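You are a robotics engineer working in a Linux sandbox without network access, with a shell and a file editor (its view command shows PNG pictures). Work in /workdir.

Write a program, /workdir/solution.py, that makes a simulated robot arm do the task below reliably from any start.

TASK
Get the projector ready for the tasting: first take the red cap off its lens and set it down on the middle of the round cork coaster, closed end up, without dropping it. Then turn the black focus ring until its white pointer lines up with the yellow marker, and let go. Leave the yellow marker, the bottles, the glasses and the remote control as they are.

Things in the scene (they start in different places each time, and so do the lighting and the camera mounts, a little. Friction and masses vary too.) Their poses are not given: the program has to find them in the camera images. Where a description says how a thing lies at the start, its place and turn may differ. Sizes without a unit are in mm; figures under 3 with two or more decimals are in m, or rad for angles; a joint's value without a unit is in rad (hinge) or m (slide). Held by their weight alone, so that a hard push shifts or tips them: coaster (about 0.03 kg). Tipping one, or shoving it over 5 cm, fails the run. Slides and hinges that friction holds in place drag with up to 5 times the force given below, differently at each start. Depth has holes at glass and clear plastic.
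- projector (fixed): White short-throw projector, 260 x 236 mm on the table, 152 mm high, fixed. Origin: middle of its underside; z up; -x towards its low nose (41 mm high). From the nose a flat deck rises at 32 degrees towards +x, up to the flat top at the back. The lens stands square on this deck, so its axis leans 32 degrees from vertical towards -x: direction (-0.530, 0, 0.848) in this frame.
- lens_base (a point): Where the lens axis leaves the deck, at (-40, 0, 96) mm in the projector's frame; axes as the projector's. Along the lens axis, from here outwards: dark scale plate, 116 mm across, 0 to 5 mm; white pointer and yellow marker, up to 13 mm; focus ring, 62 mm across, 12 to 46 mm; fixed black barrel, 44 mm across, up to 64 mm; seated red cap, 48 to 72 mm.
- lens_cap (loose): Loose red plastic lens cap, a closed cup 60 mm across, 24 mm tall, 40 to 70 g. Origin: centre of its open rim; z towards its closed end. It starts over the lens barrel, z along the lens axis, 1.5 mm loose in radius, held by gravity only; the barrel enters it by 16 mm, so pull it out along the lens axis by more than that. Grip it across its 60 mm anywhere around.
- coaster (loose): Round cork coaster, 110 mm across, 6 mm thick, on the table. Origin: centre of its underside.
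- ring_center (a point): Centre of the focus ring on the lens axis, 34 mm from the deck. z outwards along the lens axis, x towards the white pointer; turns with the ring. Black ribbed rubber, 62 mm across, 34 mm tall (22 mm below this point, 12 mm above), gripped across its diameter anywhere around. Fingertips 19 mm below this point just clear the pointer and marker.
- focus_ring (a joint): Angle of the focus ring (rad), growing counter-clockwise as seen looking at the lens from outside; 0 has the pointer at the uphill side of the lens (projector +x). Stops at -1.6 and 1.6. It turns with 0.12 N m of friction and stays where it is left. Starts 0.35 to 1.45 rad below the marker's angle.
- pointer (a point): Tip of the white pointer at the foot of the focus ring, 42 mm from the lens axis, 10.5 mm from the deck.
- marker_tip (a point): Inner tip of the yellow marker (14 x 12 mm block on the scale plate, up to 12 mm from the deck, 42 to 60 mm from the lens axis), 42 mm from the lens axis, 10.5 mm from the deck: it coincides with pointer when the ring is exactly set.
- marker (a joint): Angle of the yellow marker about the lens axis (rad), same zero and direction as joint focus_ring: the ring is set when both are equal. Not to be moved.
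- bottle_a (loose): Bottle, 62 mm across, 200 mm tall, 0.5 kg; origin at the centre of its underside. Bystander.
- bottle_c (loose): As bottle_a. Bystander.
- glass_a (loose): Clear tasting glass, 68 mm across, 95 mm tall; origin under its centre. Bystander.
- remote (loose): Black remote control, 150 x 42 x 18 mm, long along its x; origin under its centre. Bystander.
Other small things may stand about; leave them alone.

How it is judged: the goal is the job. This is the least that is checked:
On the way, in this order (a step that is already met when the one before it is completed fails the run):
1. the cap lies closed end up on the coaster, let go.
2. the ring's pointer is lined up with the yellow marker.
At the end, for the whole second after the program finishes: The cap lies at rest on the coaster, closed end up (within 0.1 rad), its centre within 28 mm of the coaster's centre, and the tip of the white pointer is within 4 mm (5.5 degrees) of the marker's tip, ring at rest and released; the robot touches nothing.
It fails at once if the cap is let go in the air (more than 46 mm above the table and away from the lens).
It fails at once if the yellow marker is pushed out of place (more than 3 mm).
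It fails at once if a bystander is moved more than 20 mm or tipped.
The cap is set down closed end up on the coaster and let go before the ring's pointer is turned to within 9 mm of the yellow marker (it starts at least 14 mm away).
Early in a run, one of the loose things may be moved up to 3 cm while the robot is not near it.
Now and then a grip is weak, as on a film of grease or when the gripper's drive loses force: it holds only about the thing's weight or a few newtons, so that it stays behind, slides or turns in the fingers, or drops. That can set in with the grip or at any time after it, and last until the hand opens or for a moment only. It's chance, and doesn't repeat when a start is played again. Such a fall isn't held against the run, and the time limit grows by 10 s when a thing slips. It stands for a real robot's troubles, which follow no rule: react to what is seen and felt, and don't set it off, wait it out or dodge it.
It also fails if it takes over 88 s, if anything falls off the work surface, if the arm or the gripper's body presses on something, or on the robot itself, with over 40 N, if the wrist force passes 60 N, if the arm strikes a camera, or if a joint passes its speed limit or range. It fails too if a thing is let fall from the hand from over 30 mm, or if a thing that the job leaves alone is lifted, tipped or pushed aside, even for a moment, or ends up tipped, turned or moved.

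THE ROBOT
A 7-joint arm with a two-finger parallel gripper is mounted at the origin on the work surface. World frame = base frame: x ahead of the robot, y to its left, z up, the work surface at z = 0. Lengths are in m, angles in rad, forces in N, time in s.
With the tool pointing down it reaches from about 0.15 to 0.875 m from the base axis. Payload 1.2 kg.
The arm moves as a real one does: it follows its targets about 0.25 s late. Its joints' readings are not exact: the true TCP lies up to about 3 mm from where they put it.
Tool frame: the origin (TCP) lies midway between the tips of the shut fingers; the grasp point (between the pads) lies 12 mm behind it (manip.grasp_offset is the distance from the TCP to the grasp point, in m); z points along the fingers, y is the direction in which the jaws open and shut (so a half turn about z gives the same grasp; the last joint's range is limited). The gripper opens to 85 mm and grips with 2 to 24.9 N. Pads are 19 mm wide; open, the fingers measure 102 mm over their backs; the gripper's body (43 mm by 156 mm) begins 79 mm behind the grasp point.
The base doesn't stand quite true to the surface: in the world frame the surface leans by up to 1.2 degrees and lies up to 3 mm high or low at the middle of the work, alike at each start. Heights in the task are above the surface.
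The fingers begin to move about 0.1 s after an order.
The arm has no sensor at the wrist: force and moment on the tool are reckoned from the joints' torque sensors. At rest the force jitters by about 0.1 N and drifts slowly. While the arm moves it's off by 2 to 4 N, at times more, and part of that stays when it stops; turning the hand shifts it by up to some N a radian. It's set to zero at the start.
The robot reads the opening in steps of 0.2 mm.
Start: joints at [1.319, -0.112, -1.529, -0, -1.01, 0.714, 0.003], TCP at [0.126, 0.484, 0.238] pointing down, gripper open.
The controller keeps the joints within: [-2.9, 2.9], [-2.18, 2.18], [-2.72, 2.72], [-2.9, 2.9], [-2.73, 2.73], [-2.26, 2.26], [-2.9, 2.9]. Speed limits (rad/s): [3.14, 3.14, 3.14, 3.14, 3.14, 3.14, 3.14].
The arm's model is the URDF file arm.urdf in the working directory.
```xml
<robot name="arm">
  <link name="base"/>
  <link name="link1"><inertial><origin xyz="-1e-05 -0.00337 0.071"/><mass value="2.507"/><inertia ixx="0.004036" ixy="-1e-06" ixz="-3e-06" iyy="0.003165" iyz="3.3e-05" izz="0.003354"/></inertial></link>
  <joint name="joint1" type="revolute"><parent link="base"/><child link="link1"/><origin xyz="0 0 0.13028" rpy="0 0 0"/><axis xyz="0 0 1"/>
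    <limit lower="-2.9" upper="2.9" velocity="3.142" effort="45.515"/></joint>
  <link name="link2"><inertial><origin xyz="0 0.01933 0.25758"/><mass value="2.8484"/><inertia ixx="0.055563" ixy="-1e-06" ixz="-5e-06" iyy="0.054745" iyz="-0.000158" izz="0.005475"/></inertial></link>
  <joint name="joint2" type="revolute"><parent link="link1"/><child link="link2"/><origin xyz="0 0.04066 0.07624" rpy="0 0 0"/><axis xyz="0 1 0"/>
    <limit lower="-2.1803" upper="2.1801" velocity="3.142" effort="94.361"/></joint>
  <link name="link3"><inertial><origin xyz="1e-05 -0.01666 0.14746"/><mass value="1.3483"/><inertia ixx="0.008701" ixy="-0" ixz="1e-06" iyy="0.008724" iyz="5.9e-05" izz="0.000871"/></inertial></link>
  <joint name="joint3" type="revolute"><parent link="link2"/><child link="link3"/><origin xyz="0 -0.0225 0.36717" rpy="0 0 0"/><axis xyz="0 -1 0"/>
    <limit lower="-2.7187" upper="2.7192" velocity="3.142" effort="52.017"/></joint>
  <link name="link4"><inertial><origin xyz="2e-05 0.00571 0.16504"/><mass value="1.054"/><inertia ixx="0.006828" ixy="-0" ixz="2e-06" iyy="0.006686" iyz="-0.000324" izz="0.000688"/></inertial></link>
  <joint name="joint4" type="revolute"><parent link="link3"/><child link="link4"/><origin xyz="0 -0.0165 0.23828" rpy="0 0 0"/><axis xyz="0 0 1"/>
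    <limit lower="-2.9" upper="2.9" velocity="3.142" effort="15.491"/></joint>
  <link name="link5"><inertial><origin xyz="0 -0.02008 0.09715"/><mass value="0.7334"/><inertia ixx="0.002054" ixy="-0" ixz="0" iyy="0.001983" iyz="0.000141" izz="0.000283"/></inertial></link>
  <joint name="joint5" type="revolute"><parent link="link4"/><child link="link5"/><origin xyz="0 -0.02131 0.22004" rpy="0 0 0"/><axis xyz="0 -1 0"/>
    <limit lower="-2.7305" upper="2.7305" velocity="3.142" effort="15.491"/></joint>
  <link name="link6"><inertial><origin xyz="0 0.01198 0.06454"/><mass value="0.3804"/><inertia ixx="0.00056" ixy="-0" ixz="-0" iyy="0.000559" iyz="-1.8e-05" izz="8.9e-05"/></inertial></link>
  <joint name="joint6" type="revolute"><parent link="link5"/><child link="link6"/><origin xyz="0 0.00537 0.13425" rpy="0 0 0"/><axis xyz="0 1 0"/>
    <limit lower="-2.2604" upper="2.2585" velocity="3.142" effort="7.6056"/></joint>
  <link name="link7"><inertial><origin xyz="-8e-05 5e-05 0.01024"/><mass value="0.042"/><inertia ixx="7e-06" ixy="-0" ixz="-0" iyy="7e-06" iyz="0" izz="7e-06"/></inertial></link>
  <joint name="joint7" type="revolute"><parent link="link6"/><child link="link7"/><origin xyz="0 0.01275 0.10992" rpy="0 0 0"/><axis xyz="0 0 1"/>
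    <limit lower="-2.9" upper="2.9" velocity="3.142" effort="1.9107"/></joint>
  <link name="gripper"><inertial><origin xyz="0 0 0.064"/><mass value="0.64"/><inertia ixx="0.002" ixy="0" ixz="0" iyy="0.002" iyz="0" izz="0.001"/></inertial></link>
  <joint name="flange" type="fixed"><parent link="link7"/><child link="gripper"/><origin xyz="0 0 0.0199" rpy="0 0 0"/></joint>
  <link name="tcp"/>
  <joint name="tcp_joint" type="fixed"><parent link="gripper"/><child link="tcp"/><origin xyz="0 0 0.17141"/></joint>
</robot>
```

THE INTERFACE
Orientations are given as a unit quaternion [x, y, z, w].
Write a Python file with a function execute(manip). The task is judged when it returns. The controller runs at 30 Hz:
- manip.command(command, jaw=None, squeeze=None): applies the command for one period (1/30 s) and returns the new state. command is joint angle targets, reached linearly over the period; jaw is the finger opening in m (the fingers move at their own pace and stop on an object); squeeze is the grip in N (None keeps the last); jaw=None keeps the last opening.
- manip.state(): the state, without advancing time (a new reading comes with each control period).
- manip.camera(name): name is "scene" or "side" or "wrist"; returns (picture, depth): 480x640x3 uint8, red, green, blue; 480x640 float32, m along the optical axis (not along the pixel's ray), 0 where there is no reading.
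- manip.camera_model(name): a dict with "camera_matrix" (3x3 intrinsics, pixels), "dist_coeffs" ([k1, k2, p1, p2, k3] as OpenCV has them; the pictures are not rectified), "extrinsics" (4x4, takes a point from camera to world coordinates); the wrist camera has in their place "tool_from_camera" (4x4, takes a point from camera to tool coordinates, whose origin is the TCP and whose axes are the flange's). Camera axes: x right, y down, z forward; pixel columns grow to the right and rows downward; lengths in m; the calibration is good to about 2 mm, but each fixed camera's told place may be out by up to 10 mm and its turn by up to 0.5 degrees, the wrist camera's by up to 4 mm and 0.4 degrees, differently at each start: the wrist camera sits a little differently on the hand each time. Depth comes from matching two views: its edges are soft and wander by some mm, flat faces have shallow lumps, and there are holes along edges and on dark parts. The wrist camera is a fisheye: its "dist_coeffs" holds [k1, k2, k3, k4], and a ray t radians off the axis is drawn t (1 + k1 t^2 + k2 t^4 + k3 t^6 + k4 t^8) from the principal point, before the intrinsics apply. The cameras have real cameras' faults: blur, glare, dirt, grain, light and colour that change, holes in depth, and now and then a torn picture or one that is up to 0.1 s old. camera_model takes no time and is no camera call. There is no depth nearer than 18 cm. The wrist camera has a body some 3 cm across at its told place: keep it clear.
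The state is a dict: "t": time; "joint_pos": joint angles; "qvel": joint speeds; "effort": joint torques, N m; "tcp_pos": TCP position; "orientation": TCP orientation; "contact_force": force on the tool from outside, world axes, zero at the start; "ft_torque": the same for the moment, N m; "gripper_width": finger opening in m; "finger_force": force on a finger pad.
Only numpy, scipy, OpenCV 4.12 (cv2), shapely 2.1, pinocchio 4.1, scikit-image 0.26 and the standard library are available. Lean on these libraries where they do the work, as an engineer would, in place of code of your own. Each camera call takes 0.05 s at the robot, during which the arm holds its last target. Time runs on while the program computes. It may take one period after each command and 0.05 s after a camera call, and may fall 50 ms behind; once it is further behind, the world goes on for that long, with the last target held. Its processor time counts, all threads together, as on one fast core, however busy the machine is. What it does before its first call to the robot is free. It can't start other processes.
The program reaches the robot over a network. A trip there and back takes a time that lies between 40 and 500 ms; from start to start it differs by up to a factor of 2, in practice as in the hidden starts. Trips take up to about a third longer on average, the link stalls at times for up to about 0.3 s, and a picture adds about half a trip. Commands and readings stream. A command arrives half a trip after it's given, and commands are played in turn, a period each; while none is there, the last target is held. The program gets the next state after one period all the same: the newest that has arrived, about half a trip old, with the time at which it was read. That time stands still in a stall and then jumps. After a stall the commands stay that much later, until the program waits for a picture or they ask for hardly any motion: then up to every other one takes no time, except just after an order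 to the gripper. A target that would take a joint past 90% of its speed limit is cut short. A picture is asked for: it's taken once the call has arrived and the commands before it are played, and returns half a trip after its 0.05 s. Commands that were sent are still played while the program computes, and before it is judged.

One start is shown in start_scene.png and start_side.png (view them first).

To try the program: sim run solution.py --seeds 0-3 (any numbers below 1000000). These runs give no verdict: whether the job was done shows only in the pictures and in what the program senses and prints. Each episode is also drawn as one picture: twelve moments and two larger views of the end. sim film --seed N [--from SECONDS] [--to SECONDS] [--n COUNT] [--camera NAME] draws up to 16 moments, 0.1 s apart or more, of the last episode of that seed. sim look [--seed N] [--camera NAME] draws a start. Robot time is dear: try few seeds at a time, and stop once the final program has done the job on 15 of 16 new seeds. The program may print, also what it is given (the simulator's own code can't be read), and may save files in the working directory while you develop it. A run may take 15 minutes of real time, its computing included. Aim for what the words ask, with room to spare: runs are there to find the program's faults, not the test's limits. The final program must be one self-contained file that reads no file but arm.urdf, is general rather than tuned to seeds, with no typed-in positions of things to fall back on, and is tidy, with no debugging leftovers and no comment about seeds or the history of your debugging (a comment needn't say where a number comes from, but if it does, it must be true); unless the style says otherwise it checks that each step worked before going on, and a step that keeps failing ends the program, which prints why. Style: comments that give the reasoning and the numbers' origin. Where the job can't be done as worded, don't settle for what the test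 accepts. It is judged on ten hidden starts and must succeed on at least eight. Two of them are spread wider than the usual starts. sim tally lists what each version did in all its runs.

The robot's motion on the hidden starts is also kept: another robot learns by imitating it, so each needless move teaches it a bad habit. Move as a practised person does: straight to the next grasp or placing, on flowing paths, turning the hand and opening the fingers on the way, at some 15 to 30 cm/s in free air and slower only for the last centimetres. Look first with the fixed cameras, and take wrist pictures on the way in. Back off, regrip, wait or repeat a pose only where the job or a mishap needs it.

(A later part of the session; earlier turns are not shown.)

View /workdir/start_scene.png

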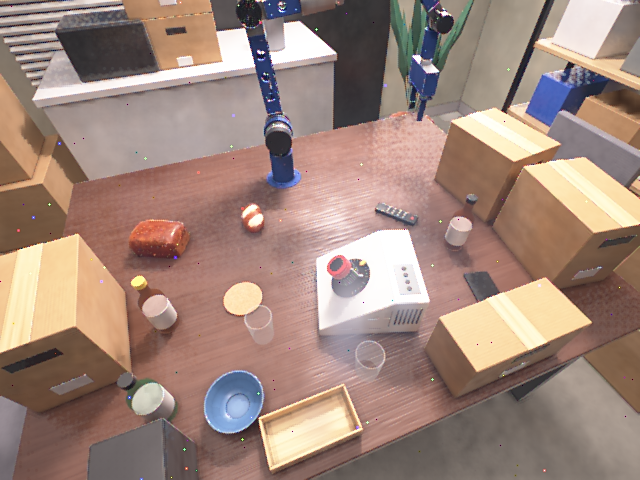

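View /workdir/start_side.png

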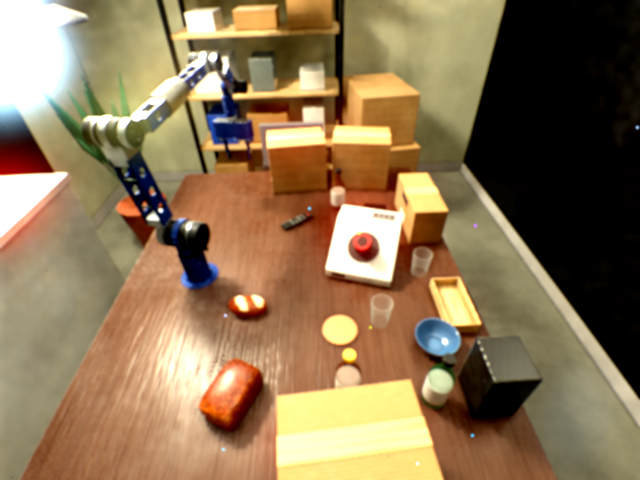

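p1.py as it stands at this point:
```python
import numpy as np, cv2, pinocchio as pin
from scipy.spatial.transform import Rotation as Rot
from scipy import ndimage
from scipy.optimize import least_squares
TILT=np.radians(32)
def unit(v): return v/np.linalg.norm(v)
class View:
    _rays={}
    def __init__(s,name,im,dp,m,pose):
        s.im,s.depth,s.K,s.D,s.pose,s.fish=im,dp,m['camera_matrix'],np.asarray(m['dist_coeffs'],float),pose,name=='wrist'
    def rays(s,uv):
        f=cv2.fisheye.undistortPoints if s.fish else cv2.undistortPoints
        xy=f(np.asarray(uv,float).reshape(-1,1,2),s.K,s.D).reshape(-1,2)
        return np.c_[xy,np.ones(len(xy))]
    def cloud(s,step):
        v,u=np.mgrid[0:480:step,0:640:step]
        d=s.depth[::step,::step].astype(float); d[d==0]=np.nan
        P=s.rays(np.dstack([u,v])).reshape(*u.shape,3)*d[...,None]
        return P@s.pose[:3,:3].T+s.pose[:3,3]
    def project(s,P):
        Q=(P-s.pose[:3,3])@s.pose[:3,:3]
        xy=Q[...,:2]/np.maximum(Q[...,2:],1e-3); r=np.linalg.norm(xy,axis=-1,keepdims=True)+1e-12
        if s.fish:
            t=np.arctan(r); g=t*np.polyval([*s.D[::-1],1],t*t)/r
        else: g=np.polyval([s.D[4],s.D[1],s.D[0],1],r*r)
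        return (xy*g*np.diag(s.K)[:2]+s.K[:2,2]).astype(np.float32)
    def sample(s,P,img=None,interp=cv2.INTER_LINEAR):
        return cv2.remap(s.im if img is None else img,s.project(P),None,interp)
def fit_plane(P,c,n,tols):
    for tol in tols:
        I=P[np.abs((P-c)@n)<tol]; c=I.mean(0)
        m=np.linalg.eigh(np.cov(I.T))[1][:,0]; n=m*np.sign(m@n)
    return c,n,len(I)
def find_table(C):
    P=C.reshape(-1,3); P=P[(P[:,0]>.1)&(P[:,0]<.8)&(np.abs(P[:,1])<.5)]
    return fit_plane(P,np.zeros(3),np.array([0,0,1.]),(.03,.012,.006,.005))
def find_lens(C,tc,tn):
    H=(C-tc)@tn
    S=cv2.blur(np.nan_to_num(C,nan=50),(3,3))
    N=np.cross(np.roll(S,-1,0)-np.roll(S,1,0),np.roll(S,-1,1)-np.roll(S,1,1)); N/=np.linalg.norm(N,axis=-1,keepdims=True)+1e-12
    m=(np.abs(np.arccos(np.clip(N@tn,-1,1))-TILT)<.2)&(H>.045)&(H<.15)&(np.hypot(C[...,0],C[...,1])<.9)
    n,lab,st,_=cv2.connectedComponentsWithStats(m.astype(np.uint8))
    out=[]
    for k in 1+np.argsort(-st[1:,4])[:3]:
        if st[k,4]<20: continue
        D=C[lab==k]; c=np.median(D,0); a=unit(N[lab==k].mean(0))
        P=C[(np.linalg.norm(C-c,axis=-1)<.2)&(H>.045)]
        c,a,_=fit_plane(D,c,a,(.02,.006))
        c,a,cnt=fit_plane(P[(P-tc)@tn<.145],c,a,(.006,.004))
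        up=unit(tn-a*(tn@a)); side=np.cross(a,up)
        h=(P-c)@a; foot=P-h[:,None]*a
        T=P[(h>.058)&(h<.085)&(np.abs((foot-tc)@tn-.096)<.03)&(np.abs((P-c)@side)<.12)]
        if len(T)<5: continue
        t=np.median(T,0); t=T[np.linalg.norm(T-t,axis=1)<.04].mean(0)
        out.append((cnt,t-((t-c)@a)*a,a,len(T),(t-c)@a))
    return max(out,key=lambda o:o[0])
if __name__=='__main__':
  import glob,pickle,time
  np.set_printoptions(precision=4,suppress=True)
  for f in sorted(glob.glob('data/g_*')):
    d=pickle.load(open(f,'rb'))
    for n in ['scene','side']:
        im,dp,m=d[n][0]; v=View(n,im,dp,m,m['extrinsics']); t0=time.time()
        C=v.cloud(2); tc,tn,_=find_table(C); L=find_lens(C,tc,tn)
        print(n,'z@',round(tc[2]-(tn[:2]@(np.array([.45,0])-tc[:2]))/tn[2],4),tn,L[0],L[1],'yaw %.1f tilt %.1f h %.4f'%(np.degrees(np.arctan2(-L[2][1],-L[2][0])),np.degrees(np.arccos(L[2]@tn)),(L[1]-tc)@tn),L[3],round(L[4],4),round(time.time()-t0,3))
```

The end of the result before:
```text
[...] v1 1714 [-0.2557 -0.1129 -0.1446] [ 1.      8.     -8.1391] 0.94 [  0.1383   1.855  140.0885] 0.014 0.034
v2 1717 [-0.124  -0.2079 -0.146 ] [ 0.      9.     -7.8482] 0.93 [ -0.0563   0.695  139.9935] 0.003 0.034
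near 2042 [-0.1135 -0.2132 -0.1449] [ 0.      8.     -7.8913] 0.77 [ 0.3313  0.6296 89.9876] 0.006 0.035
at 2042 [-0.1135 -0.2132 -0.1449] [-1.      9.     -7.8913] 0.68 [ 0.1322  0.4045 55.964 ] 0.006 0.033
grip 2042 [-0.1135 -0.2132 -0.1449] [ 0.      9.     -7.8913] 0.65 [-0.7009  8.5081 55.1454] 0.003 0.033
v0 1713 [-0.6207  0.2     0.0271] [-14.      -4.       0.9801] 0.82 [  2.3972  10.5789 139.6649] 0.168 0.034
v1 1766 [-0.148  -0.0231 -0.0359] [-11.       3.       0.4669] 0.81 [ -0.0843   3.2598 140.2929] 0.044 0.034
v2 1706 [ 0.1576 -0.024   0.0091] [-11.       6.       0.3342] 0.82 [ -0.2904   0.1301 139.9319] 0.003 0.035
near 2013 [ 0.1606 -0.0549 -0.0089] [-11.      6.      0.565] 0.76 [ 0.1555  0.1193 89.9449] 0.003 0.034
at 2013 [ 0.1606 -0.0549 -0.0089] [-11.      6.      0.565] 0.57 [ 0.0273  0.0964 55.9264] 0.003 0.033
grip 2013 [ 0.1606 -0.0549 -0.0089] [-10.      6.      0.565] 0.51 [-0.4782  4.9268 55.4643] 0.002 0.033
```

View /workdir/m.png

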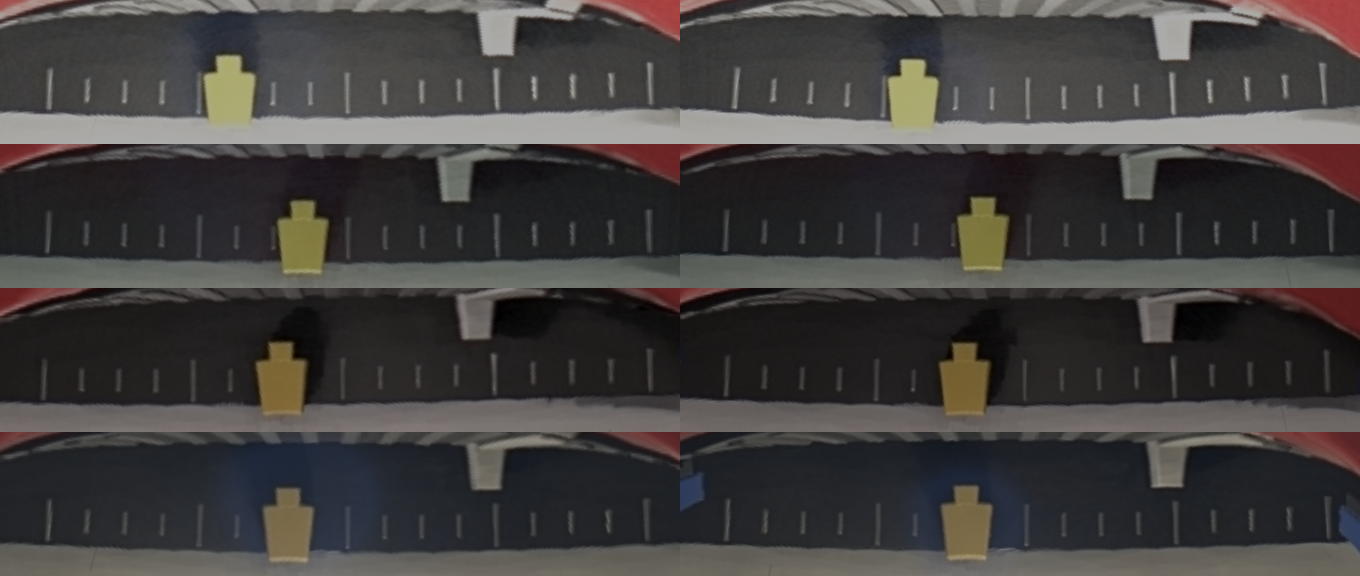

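```bash
cd /workdir; cat > solution.py <<'E'
"""Uncap the projector, set the cap on the coaster, then turn the focus ring to the marker.

The fixed cameras give a first map (table, lens, coaster, obstacles), good to about 1 cm.
Each target is then measured again with the wrist camera on the way in, which also cancels
most of the arm's own error. Things are found by shape wherever possible, because exposure
and colour differ widely from picture to picture. Units: m, rad, N, s.
"""
import cv2
import numpy as np
import pinocchio as pin
from scipy import ndimage
from scipy.optimize import least_squares

cv2.setNumThreads(1)  # all threads' time counts, so more threads gain nothing

# Sizes from the task description. Heights on the lens run along its axis from the deck.
DECK_TILT = np.radians(32)
LENS_HEIGHT = 0.096
PLATE_RADIUS, PLATE_TOP = 0.058, 0.005
DIAL_TOP = 0.012  # upper faces of the pointer and the marker
TIP_RADIUS = 0.042  # where their tips meet
CAP_SEAT = 0.048
CAP_RADIUS, CAP_HEIGHT = 0.030, 0.024
CAP_BORE, CAP_HOLLOW = 0.0235, 0.016  # barrel radius plus play; how far the barrel enters
COASTER_RADIUS, COASTER_TOP = 0.055, 0.006
RING_WIDTH = 0.062
CAP_SPOT = 0.021  # radius of the dark disc on the closed end, measured in wrist pictures

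# Fingertips 6 mm above the cap's rim stay 8 mm off the ring below it; the wrist camera's
# place may be out by 4 mm.
CAP_GRIP = 0.006
RING_GRIP = 0.023  # fingertips 10 mm above the pointer and marker, 23 mm of ring under the pads
JAW_OPEN, JAW_SHUT = 0.085, 0.040  # a hand that has lost its load shows it by closing to JAW_SHUT
CAP_SQUEEZE, RING_SQUEEZE = 20.0, 24.9  # the ring may drag with 0.6 N m: use all there is

DT = 1 / 30
CRUISE, CLOSE, GENTLE = 0.27, 0.10, 0.035  # m/s: free air, next to things, touching down
ACCEL, TURN_RATE = 0.7, 1.2  # m/s^2, rad/s
JOINT_RANGE = np.array([2.9, 2.18, 2.72, 2.9, 2.73, 2.26, 2.9]) - 0.08
JOINT_SPEED = 2.0  # rad/s, of the 3.14 allowed
UP = np.array([0.0, 0.0, 1.0])

# The hand as boxes (low corner, high corner) in the tool frame: fingers with the cap between
# them, the gripper's body, the wrist camera.
HAND = np.array([[[-0.030, -0.052, -0.091], [0.030, 0.052, 0.006]],
                 [[-0.022, -0.078, -0.190], [0.022, 0.078, -0.080]],
                 [[-0.085, -0.010, -0.170], [-0.020, 0.030, -0.130]]])
MARGIN = 0.030  # wanted between hand and bystanders: the map's 1 cm error, and room to spare


class Stuck(Exception):
    """A step keeps failing; the message says which."""


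# ---------------------------------------------------------------- geometry

def unit(v):
    return v / np.linalg.norm(v)


def frame(z, towards):
    """Axes with the given z, and x as near to `towards` as that allows."""
    x = unit(towards - z * (towards @ z))
    return np.column_stack([x, np.cross(z, x), z])


def spin(axis, angle):
    return pin.exp3(axis * angle)


def fit_plane(points, origin, normal, tolerances):
    """Refit a plane to the points within ever narrower bands; None if too few lie on it."""
    for tolerance in tolerances:
        near = points[np.abs((points - origin) @ normal) < tolerance]
        if len(near) < 20:
            return None
        origin = near.mean(0)
        least = np.linalg.eigh(np.cov(near.T))[1][:, 0]
        normal = least * np.sign(least @ normal)
    return origin, normal, len(near)


def square_grid(centre, axes, half, pitch):
    ticks = np.arange(-round(half / pitch), round(half / pitch) + 1) * pitch
    return centre + ticks[None, :, None] * axes[:, 0] + ticks[:, None, None] * axes[:, 1]


def polar_grid(centre, axes, radii, angles):
    spokes = np.cos(angles)[:, None] * axes[:, 0] + np.sin(angles)[:, None] * axes[:, 1]
    return centre + radii[:, None, None] * spokes


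def clearance(points, position, rotation):
    """Least distance from the hand at this pose to any of the points."""
    local = (points - position) @ rotation
    local = local[np.abs(local).max(1) < 0.25]
    if not len(local):
        return 0.1
    outside = np.maximum(np.maximum(HAND[:, None, 0] - local, local - HAND[:, None, 1]), 0)
    return float(np.sqrt((outside ** 2).sum(-1).min()))


# ---------------------------------------------------------------- seeing

class View:
    """One picture with its depth, and where in the world it was taken from."""

    def __init__(self, picture, depth, model, tool_pose=None):
        self.picture = cv2.medianBlur(picture, 3)  # removes hot pixels
        self.depth = depth
        self.matrix = np.asarray(model["camera_matrix"], float)
        self.distortion = np.asarray(model["dist_coeffs"], float)
        self.fisheye = "tool_from_camera" in model
        self.pose = (tool_pose @ model["tool_from_camera"] if self.fisheye
                     else np.asarray(model["extrinsics"]))

    def cloud(self, step):
        """World points of every step-th pixel, NaN where there is no depth."""
        rows, cols = np.mgrid[:self.depth.shape[0]:step, :self.depth.shape[1]:step]
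        undistort = cv2.fisheye.undistortPoints if self.fisheye else cv2.undistortPoints
        pixels = np.dstack([cols, rows]).reshape(-1, 1, 2).astype(float)
        xy = undistort(pixels, self.matrix, self.distortion).reshape(*rows.shape, 2)
        z = self.depth[::step, ::step, None].astype(float)
        z[z == 0] = np.nan
        return np.dstack([xy * z, z]) @ self.pose[:3, :3].T + self.pose[:3, 3]

    def sample(self, grid, image=None):
        """The picture (or another image of this camera's) as seen at a grid of world points."""
        local = (grid - self.pose[:3, 3]) @ self.pose[:3, :3]
        xy = local[..., :2] / np.maximum(local[..., 2:], 1e-3)
        r = np.hypot(xy[..., :1], xy[..., 1:]) + 1e-12
        k = self.distortion
        if self.fisheye:
            t = np.arctan(r)
            gain = t / r * np.polyval([*k[::-1], 1], t * t)
        else:
            gain = np.polyval([k[4], k[1], k[0], 1], r * r)
        pixels = (xy * gain * np.diag(self.matrix)[:2] + self.matrix[:2, 2]).astype(np.float32)
        return cv2.remap(self.picture if image is None else image, pixels, None, cv2.INTER_LINEAR)


def rim_score(image, radius, faint):
    """For each pixel, the share of a circle about it along which an edge runs.

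    Edge directions are compared by their doubled angle, so light-on-dark and dark-on-light
    count alike. Edges weaker than `faint` (log brightness per pixel) fade out.
    """
    smooth = cv2.GaussianBlur(np.log(image.astype(np.float32) + 15), (0, 0), 1.0)
    gx = cv2.Sobel(smooth, -1, 1, 0, scale=1 / 8)
    gy = cv2.Sobel(smooth, -1, 0, 1, scale=1 / 8)
    xx, yy, xy = (cv2.transform(g, np.ones((1, 3))) for g in (gx * gx, gy * gy, gx * gy))
    strength = xx + yy + faint ** 2
    v, u = np.mgrid[-int(radius + 4):int(radius + 4) + 1, -int(radius + 4):int(radius + 4) + 1]
    ring = np.exp(-0.5 * (np.hypot(u, v) - radius) ** 2)
    ring /= ring.sum()
    doubled = 2 * np.arctan2(v, u)
    return sum(cv2.filter2D(part / strength, -1, ring * wave, borderType=cv2.BORDER_CONSTANT)
               for part, wave in ((xx - yy, np.cos(doubled)), (2 * xy, np.sin(doubled))))


def find_circle(view, guess, axes, radius, reach, pitch=0.001):
    """Centre and rim score of the best circle within `reach` of the guess, in the guess's plane."""
    grid = square_grid(guess, axes, radius + reach + 4 * pitch, pitch)
    score = rim_score(view.sample(grid), radius / pitch, 0.03)
    score[np.linalg.norm(grid - guess, axis=-1) > reach] = 0
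    row, col = np.unravel_index(score.argmax(), score.shape)
    if score[row, col] <= 0:
        return guess, 0.0
    peak = np.s_[row - 2:row + 3, col - 2:col + 3]
    weight = np.maximum(score[peak] - 0.7 * score[row, col], 0)
    return np.average(grid[peak].reshape(-1, 3), 0, weight.ravel()), float(score[row, col])


def redness(image):
    """0 for grey, 1 for pure red; the same at any brightness."""
    r, g, b = np.moveaxis(image.astype(np.float32), -1, 0)
    return (r - np.maximum(g, b)) / (r + 10)


def find_table(cloud):
    points = cloud.reshape(-1, 3)
    points = points[(points[:, 0] > 0.1) & (points[:, 0] < 0.8) & (np.abs(points[:, 1]) < 0.5)]
    return fit_plane(points, np.zeros(3), UP, (0.03, 0.012, 0.006, 0.005))


def find_lens(cloud, table, up):
    """Lens base and axis from a fixed camera: a 32-degree slope with the cap standing on it."""
    height = (cloud - table) @ up
    smooth = cv2.blur(np.nan_to_num(cloud, nan=50.0), (3, 3))
    normals = np.cross(*np.gradient(smooth, axis=(0, 1)))
    normals /= np.linalg.norm(normals, axis=-1, keepdims=True) + 1e-12
    on_deck = (height > 0.045) & (height < 0.145)  # between the nose and the flat top
    sloping = (on_deck & (np.abs(np.arccos(np.clip(normals @ up, -1, 1)) - DECK_TILT) < 0.2)
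               & (np.hypot(cloud[..., 0], cloud[..., 1]) < 0.9))
    _, labels, stats, _ = cv2.connectedComponentsWithStats(sloping.astype(np.uint8))
    found = []
    for label in 1 + np.argsort(-stats[1:, cv2.CC_STAT_AREA])[:3]:
        patch = labels == label
        plane = fit_plane(cloud[patch], np.median(cloud[patch], 0),
                          unit(normals[patch].mean(0)), (0.02, 0.006))
        if plane is None:
            continue
        near = np.linalg.norm(cloud - plane[0], axis=-1) < 0.2
        plane = fit_plane(cloud[near & on_deck], *plane[:2], (0.006, 0.004))
        if plane is None or abs(np.arccos(plane[1] @ up) - DECK_TILT) > 0.08:
            continue
        origin, axis, support = plane
        rise = (cloud[near] - origin) @ axis
        feet = cloud[near] - rise[:, None] * axis
        feet = feet[(np.abs(rise - CAP_SEAT - CAP_HEIGHT) < 0.014)
                    & (np.abs((feet - table) @ up - LENS_HEIGHT) < 0.03)
                    & (np.abs((feet - origin) @ frame(axis, up)[:, 1]) < 0.12)]
        if len(feet) >= 5:
            feet = feet[np.linalg.norm(feet - np.median(feet, 0), axis=1) < 0.04]
        if len(feet) >= 5:
            found.append((support, feet.mean(0), axis))
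    return max(found, key=lambda item: item[0])[1:] if found else None


def find_bar(profile, angles, width):
    """Middle and contrast of the best bright bar of this angular width with dark on both sides."""
    n = round(width / (angles[1] - angles[0]))
    inside = ndimage.uniform_filter1d(profile, round(0.8 * n))
    flank = ndimage.uniform_filter1d(profile, round(0.3 * n))
    gap = round(0.75 * n)
    beside = np.maximum(np.roll(flank, gap), np.roll(flank, -gap))
    best = n + (inside - beside)[n:-n].argmax()
    window = slice(best - gap, best + gap + 1)
    contrast = inside[best] - beside[best]
    if contrast <= 0:
        return angles[best], 0.0
    weight = np.clip((profile[window] - beside[best]) / contrast, 0.3, 0.7) - 0.3
    return np.average(angles[window], weights=weight + 1e-9), contrast


def read_dial(view, base, axes):
    """Angles of the pointer and the marker about the lens axis; None if either is unclear."""
    angles = np.arange(-2.0, 2.0, 0.004)

    def band(inner, outer):
        grid = polar_grid(base + DIAL_TOP * axes[:, 2], axes, np.linspace(inner, outer, 10), angles)
        return np.log(view.sample(grid).astype(np.float32) + 15)

    # The pointer (6 mm wide in the pictures) ends at the 42 mm radius, where the marker begins.
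    pointer, whiteness = find_bar(np.median(band(0.036, 0.040).min(-1), 0), angles, 0.006 / 0.038)
    marker, brightness = find_bar(np.median(band(0.048, 0.055)[..., :2].mean(-1), 0),
                                  angles, 0.012 / 0.0515)
    return (pointer, marker) if min(whiteness, brightness) > 0.15 else None


# ---------------------------------------------------------------- moving

def line(start, end, speed):
    """A straight piece of path as rows of x, y, z, speed limit."""
    count = int(np.linalg.norm(end - start) / 0.002) + 2
    return np.column_stack([np.linspace(start, end, count), np.full(count, speed)])


def curve(start, leave, end, arrive):
    """A cubic Bezier piece whose handles are the offsets `leave` and `arrive`."""
    t = np.linspace(0, 1, 120)[:, None]
    points = ((1 - t) ** 3 * start + 3 * t * (1 - t) ** 2 * (start + leave)
              + 3 * t * t * (1 - t) * (end + arrive) + t ** 3 * end)
    return np.column_stack([points, np.full(len(t), CRUISE)])


class Arm:
    """Turns hand paths into joint targets and streams them."""

    def __init__(self, manip):
        self.manip = manip
        self.model = pin.buildModelFromUrdf("arm.urdf")
        self.data = self.model.createData()
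        self.tcp = self.model.getFrameId("tcp")
        self.state = manip.state()
        self.target = np.array(self.state["joint_pos"], float)
        self.jaw, self.squeeze = JAW_OPEN, CAP_SQUEEZE

    def forward(self, q):
        pin.framesForwardKinematics(self.model, self.data, q)
        placement = self.data.oMf[self.tcp]
        return placement.translation.copy(), placement.rotation.copy()

    def aimed(self):
        return self.forward(self.target)

    def measured(self):
        return self.forward(np.array(self.state["joint_pos"], float))

    def skeleton(self):
        """Points along the arm's links, for telling it from the scene."""
        tip, _ = self.measured()
        joints = [placement.translation.copy() for placement in self.data.oMi] + [tip]
        return np.vstack([np.linspace(a, b, 8) for a, b in zip(joints, joints[1:])])

    def solve(self, poses, q):
        """Joint angles along a run of poses, by least joint motion; None if out of range."""
        result = []
        for position, rotation in poses:
            for _ in range(12):
                p, r = self.forward(q)
                error = np.concatenate([position - p, pin.log3(rotation @ r.T)])
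                if error @ error < 1e-10:
                    break
                jacobian = pin.computeFrameJacobian(self.model, self.data, q, self.tcp,
                                                    pin.LOCAL_WORLD_ALIGNED)
                q = q + jacobian.T @ np.linalg.solve(jacobian @ jacobian.T + 1e-4 * np.eye(6), error)
            if error @ error > 1e-7 or np.any(np.abs(q) > JOINT_RANGE):
                return None
            result.append(q)
        return np.array(result)

    def plan(self, path, rotation, turning=(0.0, 1.0)):
        """Joint targets, one per period, for following `path` from rest to rest.

        The hand turns to `rotation` over the part `turning` of the path's length.
        """
        start = self.aimed()[1]
        turn = pin.log3(rotation @ start.T)
        along = np.concatenate([[0], np.cumsum(np.linalg.norm(np.diff(path[:, :3], axis=0), axis=1) + 1e-9)])
        share = np.linspace(0, 1, 150)
        nodes = np.column_stack([np.interp(share * along[-1], along, column) for column in path.T])
        turned = np.clip((share - turning[0]) / (turning[1] - turning[0]), 0, 1)
        turned = ndimage.gaussian_filter1d(turned, 4, mode="nearest")
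        turned = (turned - turned[0]) / (turned[-1] - turned[0])
        # Each stretch takes as long as its speed limit, its turn or its bend demands.
        bend = np.linalg.norm(np.diff(nodes[:, :3], 2, axis=0), axis=1)
        lasts = np.maximum.reduce([along[-1] * share[1] / nodes[1:, 3],
                                   np.diff(turned) * np.linalg.norm(turn) / TURN_RATE,
                                   np.sqrt(np.append(bend, 0) / (2 * ACCEL))])
        clock = np.concatenate([[0], np.cumsum(lasts + 1e-6)])
        # Smoothing the progress in time rounds all changes of speed and keeps to the path.
        ramp = np.hanning(round(CRUISE / ACCEL / DT) + 2)[1:-1]
        ticks = np.arange(-len(ramp) + 2, np.ceil(clock[-1] / DT) + len(ramp)) * DT
        progress = np.convolve(np.interp(ticks, clock, share), ramp / ramp.sum(), "valid")
        positions = np.column_stack([np.interp(progress, share, column) for column in nodes.T[:3]])
        rotations = [pin.exp3(turn * part) @ start for part in np.interp(progress, share, turned)]
        targets = self.solve(zip(positions, rotations), self.target)
        if targets is None or np.abs(np.diff(targets, axis=0)).max() > JOINT_SPEED * DT:
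            return None
        return targets

    def step(self):
        self.state = self.manip.command(self.target, self.jaw, self.squeeze)

    def play(self, targets, alarm=None):
        """Stream the targets; if `alarm` goes off, brake along the path and return False."""
        if targets is None:
            raise Stuck("a pose is out of the arm's reach")
        for index, self.target in enumerate(targets):
            self.step()
            if alarm and alarm():
                for ahead in index + np.cumsum(np.linspace(0.85, 0.15, 6)):
                    self.target = np.array([np.interp(ahead, range(len(targets)), q) for q in targets.T])
                    self.step()
                return False
        return True

    def straight(self, position, rotation, speed, alarm=None):
        return self.play(self.plan(line(self.aimed()[0], position, speed), rotation), alarm)

    def wait(self, done, limit):
        for _ in range(round(limit / DT)):
            if done():
                return True
            self.step()
        return done()

    def settle(self, speed=0.03):
        """Hold until the arm, which runs about 0.25 s behind, has come to rest (joints in rad/s)."""
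        since = self.state["t"]
        self.wait(lambda: self.state["t"] > since + 0.3 and np.abs(self.state["qvel"]).max() < speed, 1.5)

    def look(self, camera):
        picture, depth = self.manip.camera(camera)
        self.state = self.manip.state()
        position, rotation = self.measured()
        return View(picture, depth, self.manip.camera_model(camera), pin.SE3(rotation, position).homogeneous)

    def grip(self, width, squeeze):
        """Shut the fingers; True if they stopped on something of this width."""
        self.jaw, self.squeeze = JAW_SHUT, squeeze
        widths = []

        def stopped():
            widths.append((self.state["t"], self.state["gripper_width"]))
            now, opening = widths[-1]
            earlier = [w for t, w in widths if t < now - 0.09]
            return bool(earlier) and opening < JAW_OPEN - 0.008 and earlier[-1] - opening < 0.0005

        self.wait(stopped, 2.0)
        return abs(self.state["gripper_width"] - width) < 0.004

    def release(self):
        self.jaw = JAW_OPEN
        if not self.wait(lambda: self.state["gripper_width"] > 0.074, 2.5):
            raise Stuck("the fingers do not open")


# ---------------------------------------------------------------- the job

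class Job:
    def __init__(self, manip):
        self.arm = Arm(manip)

    # -- the map

    def survey(self):
        """Table, lens, coaster and obstacles from the two fixed cameras."""
        for _ in range(3):
            self.views = [self.arm.look(name) for name in ("scene", "side")]
            self.clouds = [view.cloud(2) for view in self.views]
            self.tables = [find_table(cloud) for cloud in self.clouds]
            if None in self.tables:
                continue
            self.table = np.mean([table[0] for table in self.tables], 0)
            self.up = unit(sum(table[1] for table in self.tables))
            lenses = [find_lens(cloud, *table[:2]) for cloud, table in zip(self.clouds, self.tables)]
            lenses = [lens for lens in lenses if lens is not None]
            self.coaster = self.find_coaster()
            if lenses and self.coaster is not None:
                if np.linalg.norm(lenses[0][0] - lenses[-1][0]) > 0.04:
                    lenses = lenses[:1]  # they disagree: the scene camera is nearer and sharper
                self.base = np.mean([lens[0] for lens in lenses], 0)
                self.lens = frame(unit(sum(lens[1] for lens in lenses)), self.up)
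                self.obstacles = self.find_obstacles()
                return
        raise Stuck("the fixed cameras do not show the lens and the coaster")

    def on_table(self, point, height=0.0):
        return point + self.up * (height - (point - self.table) @ self.up)

    def work_grid(self, height, pitch):
        """A level grid over all that the arm can reach ahead of it."""
        centre = self.on_table(np.array([0.45, 0.0, 0.0]), height)
        return square_grid(centre, frame(self.up, np.array([1.0, 0, 0])), 0.55, pitch)

    def find_coaster(self):
        """The best circle of the coaster's size that lies flat on the table in both pictures."""
        pitch = 0.004
        grid = self.work_grid(COASTER_TOP, pitch)
        scores = []
        for view, cloud, (origin, normal, _) in zip(self.views, self.clouds, self.tables):
            own = grid + normal * (COASTER_TOP - (grid - origin) @ normal)[..., None]
            raised = (np.abs((cloud - origin) @ normal) > 0.016).astype(np.float32)
            raised = view.sample(own, cv2.resize(raised, view.depth.shape[::-1]))
            flat = cv2.blur(raised, (20, 20)) < 0.3
            scores.append(rim_score(view.sample(own), COASTER_RADIUS / pitch, 0.025) * flat)
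        # The two cameras may put it up to 2 cm apart.
        total = sum(cv2.GaussianBlur(ndimage.maximum_filter(score, 5), (0, 0), 1) for score in scores)
        best = np.unravel_index(total.argmax(), total.shape)
        return grid[best] if total[best] > 0.8 else None

    def find_obstacles(self):
        """Points on all that stands on the table, except the projector and the arm."""
        points = np.vstack([cloud.reshape(-1, 3) for cloud in self.clouds])
        height = (points - self.table) @ self.up
        points = [points[(height > 0.025) & (height < 0.45) & (np.abs(points[:, :2]).max(1) < 1.0)]]
        # Glass leaves holes in the depth: it stands where both cameras' holes cross.
        holes = [cv2.morphologyEx((view.depth == 0).astype(np.uint8), cv2.MORPH_OPEN, np.ones((5, 5)))
                 for view in self.views]
        for level in (0.03, 0.06, 0.09, 0.13, 0.17):
            grid = self.work_grid(level, 0.008)
            points.append(grid[(self.views[0].sample(grid, holes[0]) & self.views[1].sample(grid, holes[1])) > 0])
        cells = np.round(np.vstack(points) / 0.012).astype(int)
        points = 0.012 * cells[np.unique(cells @ [1, 1000, 1000000], return_index=True)[1]]
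        local = (points - self.base) @ frame(self.up, self.lens[:, 0])
        projector = (np.abs(local[:, 0] - 0.040) < 0.145) & (np.abs(local[:, 1]) < 0.133) & (local[:, 2] < 0.09)
        points = points[~self.on_arm(points) & ~projector]
        return points

    def on_arm(self, points):
        return cKDTree(self.arm.skeleton()).query(points, distance_upper_bound=0.11)[0] < 0.11

    def projector_points(self):
        """The projector's top and lens, from its drawing."""
        axes = frame(self.up, self.lens[:, 0])
        x, y = np.meshgrid(np.arange(-0.090, 0.171, 0.013), np.linspace(-0.118, 0.118, 19))
        z = np.minimum(x * np.tan(DECK_TILT), 0.152 - LENS_HEIGHT)
        top = self.base + np.dstack([x, y, z]).reshape(-1, 3) @ axes.T
        angles = np.linspace(0, 2 * np.pi, 12, endpoint=False)
        return top, np.vstack([polar_grid(self.base + h * self.lens[:, 2], self.lens, np.array([0.03]), angles)[0]
                               for h in (0.02, 0.046, 0.07)])

    # -- free moves

    def route(self, position, rotation, leave, arrive, extra=()):
        """Targets for the flattest arc to a pose that keeps clear of everything.

        `leave` and `arrive` are the straight, slower stretches at its two ends, as offsets
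        from those ends. The hand turns only between them.
        """
        start, facing = self.arm.aimed()
        first, last = start + leave, position + arrive
        span = np.linalg.norm(last - first)
        turn = pin.log3(rotation @ facing.T)
        points = np.vstack([self.obstacles, *self.projector_points(), *extra])
        ends = clearance(points, first, facing), clearance(points, last, rotation)
        options = []
        for bow in (0.0, 0.03, 0.06, 0.10, 0.15):
            handle = 0.15 * span + bow
            arc = curve(first, unit(leave) * handle, last, unit(arrive) * handle)
            along = np.cumsum(np.linalg.norm(np.diff(arc[:, :3], axis=0), axis=1) + 1e-9)
            # Near its ends an arc cannot be asked to be clearer than they are.
            spare = min(clearance(points, arc[i, :3], pin.exp3(turn * along[i] / along[-1]) @ facing)
                        - min(MARGIN, ends[0] + 0.2 * along[i], ends[1] + 0.2 * (along[-1] - along[i]))
                        for i in range(8, 116, 6))
            options.append((spare, arc, along[-1]))
            if spare > -0.002:
                break
        spare, arc, length = max(options, key=lambda option: option[0])
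        if spare < -0.015:
            return None
        before, after = np.linalg.norm(leave), np.linalg.norm(arrive)
        path = np.vstack([line(start, first, 1.4 * CLOSE), arc, line(last, position, CLOSE)])
        total = before + length + after
        return self.arm.plan(path, rotation, (before / total, 1 - after / total))

    def hand_on_lens(self, azimuth):
        """Pointing down the lens axis, the wrist camera (tool -x) on the side at this dial angle."""
        return frame(-self.lens[:, 2], -spin(self.lens[:, 2], azimuth) @ self.lens[:, 0])

    def on_axis(self, height):
        return self.base + height * self.lens[:, 2]

    def azimuths(self, wanted, turn=0.0):
        """Hand angles on the lens, nearest to `wanted` first, that leave the wrist room to turn."""
        start, facing = self.arm.aimed()
        for offset in (0, -0.25, 0.25, -0.5, 0.5, -0.8, 0.8, -1.1, 1.1):
            azimuth = wanted + offset
            swing = pin.log3(self.hand_on_lens(azimuth) @ facing.T)
            goal = self.on_axis(RING_GRIP)
            poses = [(start + t * (goal - start), pin.exp3(t * swing) @ facing) for t in np.linspace(0.1, 1, 10)]
            poses += [(goal, self.hand_on_lens(azimuth + t * (turn + 0.3))) for t in (0.5, 1)]
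            if self.arm.solve(poses, self.arm.target) is not None:
                yield azimuth

    # -- the lens

    def measure_lens(self):
        """Refine the lens's pose and read the dial, from a hand at rest above it."""
        for _ in range(4):
            self.arm.settle()
            view = self.arm.look("wrist")
            points = view.cloud(4).reshape(-1, 3)
            radius = np.linalg.norm(np.cross(points - self.base, self.lens[:, 2]), axis=1)
            plane = fit_plane(points[(radius > 0.07) & (radius < 0.105)], self.base, self.lens[:, 2],
                              (0.02, 0.006, 0.003))
            if plane is None or plane[1] @ self.lens[:, 2] < np.cos(0.08):
                continue
            origin, axis, _ = plane
            axes = frame(axis, self.up)
            guess = self.base + axis * (PLATE_TOP - (self.base - origin) @ axis)
            centre, score = find_circle(view, guess, axes, PLATE_RADIUS, 0.03)
            dial = read_dial(view, centre - PLATE_TOP * axis, axes)
            print("lens", score, dial, (centre - guess) @ axes * 1e3)
            if score > 0.4 and dial is not None:
                self.base, self.lens = centre - PLATE_TOP * axis, axes
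                self.pointer, self.marker = dial
                return view
        raise Stuck("the wrist camera does not show the lens's scale")

    def dial_error(self):
        """How far the ring has still to turn, seen with the hand on it."""
        for _ in range(4):
            view = self.arm.look("wrist")
            centre, score = find_circle(view, self.on_axis(PLATE_TOP), self.lens, PLATE_RADIUS, 0.012)
            dial = read_dial(view, centre - PLATE_TOP * self.lens[:, 2], self.lens)
            print("dial %.2f" % self.arm.state["t"], score, dial, (centre - self.base) @ self.lens * 1e3)
            if score > 0.3 and dial is not None and abs(dial[1] - self.marker) < 0.1:
                self.pointer = dial[0]
                return dial[1] - dial[0]
            self.arm.settle()
        raise Stuck("the wrist camera does not show the pointer and the marker")

    def centred(self):
        """The aimed position, moved along the jaws to where the gripped part has drawn the hand."""
        position, rotation = self.arm.aimed()
        return position + rotation[:, 1] * ((self.arm.measured()[0] - position) @ rotation[:, 1])

    # -- the cap

    def cap_lost(self):
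        return self.arm.state["gripper_width"] < 2 * CAP_RADIUS - 0.007

    def approach_lens(self, leave):
        # At 115 mm the fingertips are 43 mm above the cap and the deck is within depth range.
        axis = self.lens[:, 2]
        routes = (self.route(self.on_axis(0.115), self.hand_on_lens(azimuth), leave, 0.005 * axis)
                  for azimuth in self.azimuths(0.0))
        self.arm.play(next((route for route in routes if route is not None), None))
        return self.measure_lens()

    def grip_cap_on_lens(self):
        rotation = frame(-self.lens[:, 2], self.arm.aimed()[1][:, 0])
        self.arm.straight(self.on_axis(CAP_SEAT + CAP_GRIP), rotation, CLOSE)
        self.arm.settle(0.08)
        return self.arm.grip(2 * CAP_RADIUS, CAP_SQUEEZE)

    def carry(self, rim, axis, leave):
        """Bring the gripped cap upright above the coaster; False if it is lost on the way."""
        position, rotation = self.arm.aimed()
        self.held = (rim - position) @ rotation
        self.held[1] = 0  # the fingers centre it
        upright = spin(unit(np.cross(axis, self.up) + 1e-9), np.arccos(min(axis @ self.up, 1))) @ rotation
        options = []
        for yaw in np.radians(np.arange(-90, 91, 15)):
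            turned = spin(self.up, yaw) @ upright
            down = self.coaster - turned @ self.held
            # The coaster may have been moved by 3 cm since the survey, hence the wider margin.
            room = min(clearance(self.obstacles, down, turned), MARGIN + 0.025)
            options.append((abs(yaw) * 0.01 - room, down, turned))
        for _, down, turned in sorted(options, key=lambda option: option[0]):
            targets = self.route(down + 0.06 * self.up, turned, leave, 0.003 * self.up)
            if targets is not None:
                return self.arm.play(targets, self.cap_lost)
        raise Stuck("there is no clear way to the coaster")

    def measure_coaster(self):
        for _ in range(3):
            self.arm.settle()
            view = self.arm.look("wrist")
            points = view.cloud(4).reshape(-1, 3)
            distance = np.linalg.norm(np.cross(points - self.coaster, self.up), axis=1)
            plane = fit_plane(points[(distance > 0.09) & (distance < 0.22)], self.on_table(self.coaster),
                              self.up, (0.015, 0.005, 0.003))
            if plane is None or plane[1] @ self.up < np.cos(0.05):
                continue
            guess = self.coaster + self.up * (COASTER_TOP - (self.coaster - plane[0]) @ plane[1])
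            centre, score = find_circle(view, guess, frame(self.up, self.lens[:, 0]), COASTER_RADIUS, 0.05, 0.0015)
            print("coaster", score, (centre - self.coaster) * 1e3, plane[1], self.up)
            if score > 0.25:
                self.coaster, self.table = centre, centre - COASTER_TOP * self.up
                return
        raise Stuck("the wrist camera does not show the coaster")

    def set_down(self):
        arm = self.arm
        position, rotation = arm.aimed()
        down = self.coaster - rotation @ self.held
        above = down + 0.012 * self.up
        path = np.vstack([curve(position, 0.3 * (above - position), above, 0.02 * self.up),
                          line(above, down - 0.002 * self.up, GENTLE)])
        path[:, 3] = np.minimum(path[:, 3], CLOSE)
        arm.play(arm.plan(path, rotation))
        arm.settle()
        arm.release()

    def cap_placed(self):
        view = self.arm.look("wrist")
        axes = frame(self.up, self.lens[:, 0])
        top, score = find_circle(view, self.coaster + CAP_HEIGHT * self.up, axes, CAP_SPOT, 0.02, 0.0005)
        print("placed", score, (top - self.coaster) * 1e3)
        return True

    # -- the ring

    def set_ring(self, leave):
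        arm, axis = self.arm, self.lens[:, 2]
        turn = self.marker - self.pointer
        routes = (self.route(self.on_axis(RING_GRIP), self.hand_on_lens(azimuth), leave, 0.065 * axis)
                  for azimuth in self.azimuths(self.pointer, turn))
        arm.play(next((route for route in routes if route is not None), None))
        arm.settle(0.08)
        for _ in range(4):
            if arm.grip(RING_WIDTH, RING_SQUEEZE):
                for _ in range(4):
                    arm.straight(self.centred(), spin(axis, turn) @ arm.aimed()[1], CLOSE)
                    arm.settle()
                    turn = self.dial_error()
                    if abs(turn) < 0.02:
                        break
            arm.release()
            turn = self.dial_error()
            if abs(turn) < 0.035:
                arm.straight(self.on_axis(0.10), arm.aimed()[1], 1.4 * CLOSE)
                arm.settle()
                return
        raise Stuck("the ring does not stay at the marker")

    def run(self):
        self.survey()
        self.approach_lens(0.002 * UP)
        if not self.grip_cap_on_lens():
            raise Stuck("no cap")
        print("centred", (self.centred() - self.arm.aimed()[0]) * 1e3)
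        if not self.carry(self.on_axis(CAP_SEAT), self.lens[:, 2], 0.04 * self.lens[:, 2]):
            self.arm.wait(lambda: False, 1.5)
            self.arm.look("wrist"), self.arm.look("scene"), self.arm.look("side")
            raise Stuck("cap lost")
        self.measure_coaster()
        self.set_down()
        self.cap_placed()
        self.set_ring(0.035 * self.up)


def execute(manip):
    try:
        Job(manip).run()
    except Stuck as reason:
        print("Stopped:", reason)
E
sed -i 's/^from scipy.optimize import least_squares/&\nfrom scipy.spatial import cKDTree/' solution.py
cat > dev.py <<'E'
import sys,pickle; sys.path.insert(0,'/workdir')
import solution
class Rec:
    def __init__(s,m): s.m=m; s.log=[]; s.pics=[]; s.grasp_offset=m.grasp_offset
    def state(s): return s.m.state()
    def camera_model(s,n): return s.m.camera_model(n)
    def command(s,q,jaw=None,squeeze=None):
        st=s.m.command(q,jaw,squeeze); s.log.append((q.copy(),jaw,st)); return st
    def camera(s,n):
        r=s.m.camera(n); s.pics.append((n,*r,s.m.camera_model(n),s.m.state())); return r
def execute(manip,f=solution.execute):
    r=Rec(manip)
    try: f(r)
    finally:
        k=int(abs(manip.camera_model('scene')['extrinsics'][0][3])*1e6)
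        pickle.dump(dict(pics=r.pics,log=r.log),open(f'/workdir/data/r_{k}.pkl','wb')); print('key',k)
E
sim run dev.py --seeds 0-2
```

```text
seed 0: ran (21.38 s, 0.13 s of it while the program computed)
  peaks (forces smoothed over 0.04 s; joint_speed as a share of its limit): {'wrist_N': 6.03, 'joint_speed': 0.38}
  printed:
    lens 0.8350672721862793 (np.float64(-0.7215992558603271), np.float64(0.5897516318287791)) [-5.09723877e+00 -9.42010980e-01  4.47899867e-15]
    centred [-0.28172964  0.01533673  0.00707988]
    coaster 0.4857558608055115 [  5.82041187 -22.21131703  -4.9517874 ] [0.02998205 0.00310534 0.99954561] [ 0.0236069  -0.00533496  0.99970708]
    placed 0.3038098216056824 [ 1.98206217 -0.50490415 23.95753358]
    dial 17.12 0.6386343836784363 (np.float64(0.5592397675237327), np.float64(0.5968047800182782)) [ 1.29118722 -1.85624695  5.        ]
    dial 18.11 0.6439743041992188 (np.float64(0.5964125792571539), np.float64(0.6002403874683014)) [ 1.58328222 -1.87465226  5.        ]
    dial 18.70 0.6368370056152344 (np.float64(0.5980653886977425), np.float64(0.6024779486708409)) [ 2.95219255 -1.79705403  5.        ]
    key 1088248
seed 1: ran (20.14 s, 0.24 s of it while the program computed)
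  peaks (forces smoothed over 0.04 s; joint_speed as a share of its limit): {'wrist_N': 6.16, 'joint_speed': 0.38}
  printed:
    lens 0.8886514902114868 (np.float64(-0.5376394431011028), np.float64(0.219218055541693)) [ 5.05613762e+00  5.79920868e+00 -1.49047495e-14]
    centred [ 1.13743992  0.51014565 -0.03061498]
    coaster 0.5034090280532837 [16.69072344 -6.73688797  0.07888949] [2.58319373e-02 5.17316273e-04 9.99666166e-01] [ 0.01854274 -0.00133962  0.99982717]
    placed 0.8269151449203491 [-0.92324191  2.00955251 24.02396351]
    dial 16.82 0.6296641826629639 (np.float64(0.2106221264761695), np.float64(0.22504191026848783)) [-0.02349979 -0.87239258  5.        ]
    dial 17.42 0.6800885200500488 (np.float64(0.21761074494357951), np.float64(0.23008745148575288)) [ 1.11842678 -1.08016104  5.        ]
    key 1092043
seed 2: ran (20.27 s, 0.4 s of it while the program computed)
  peaks (forces smoothed over 0.04 s; joint_speed as a share of its limit): {'wrist_N': 8.48, 'joint_speed': 0.37}
  printed:
    lens 0.799111008644104 (np.float64(-0.7127551621210556), np.float64(0.2915654157601212)) [-1.00222203e+01  4.83500202e+00 -1.18026823e-14]
    centred [-0.17016502  0.04675729  0.00271737]
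    coaster 0.5339250564575195 [ 8.27016421 -3.42239174 -1.3370131 ] [0.02123672 0.00164045 0.99977313] [ 0.01383071 -0.00644691  0.99988357]
    placed 0.7577112913131714 [ 1.48107441 -2.96867528 23.963167  ]
    dial 16.99 0.6037055253982544 (np.float64(0.2887360196529142), np.float64(0.2949672767739723)) [-0.12122561 -0.76152022  5.        ]
    dial 17.57 0.6157636642456055 (np.float64(0.2872605612666973), np.float64(0.2934082372057822)) [ 0.03922396 -0.75242769  5.        ]
    key 1105958
seed 0 drawn, picture: /workdir/pics/film_13_0.png
seed 1 drawn, picture: /workdir/pics/film_13_1.png
seed 2 drawn, picture: /workdir/pics/film_13_2.png
3 run
```

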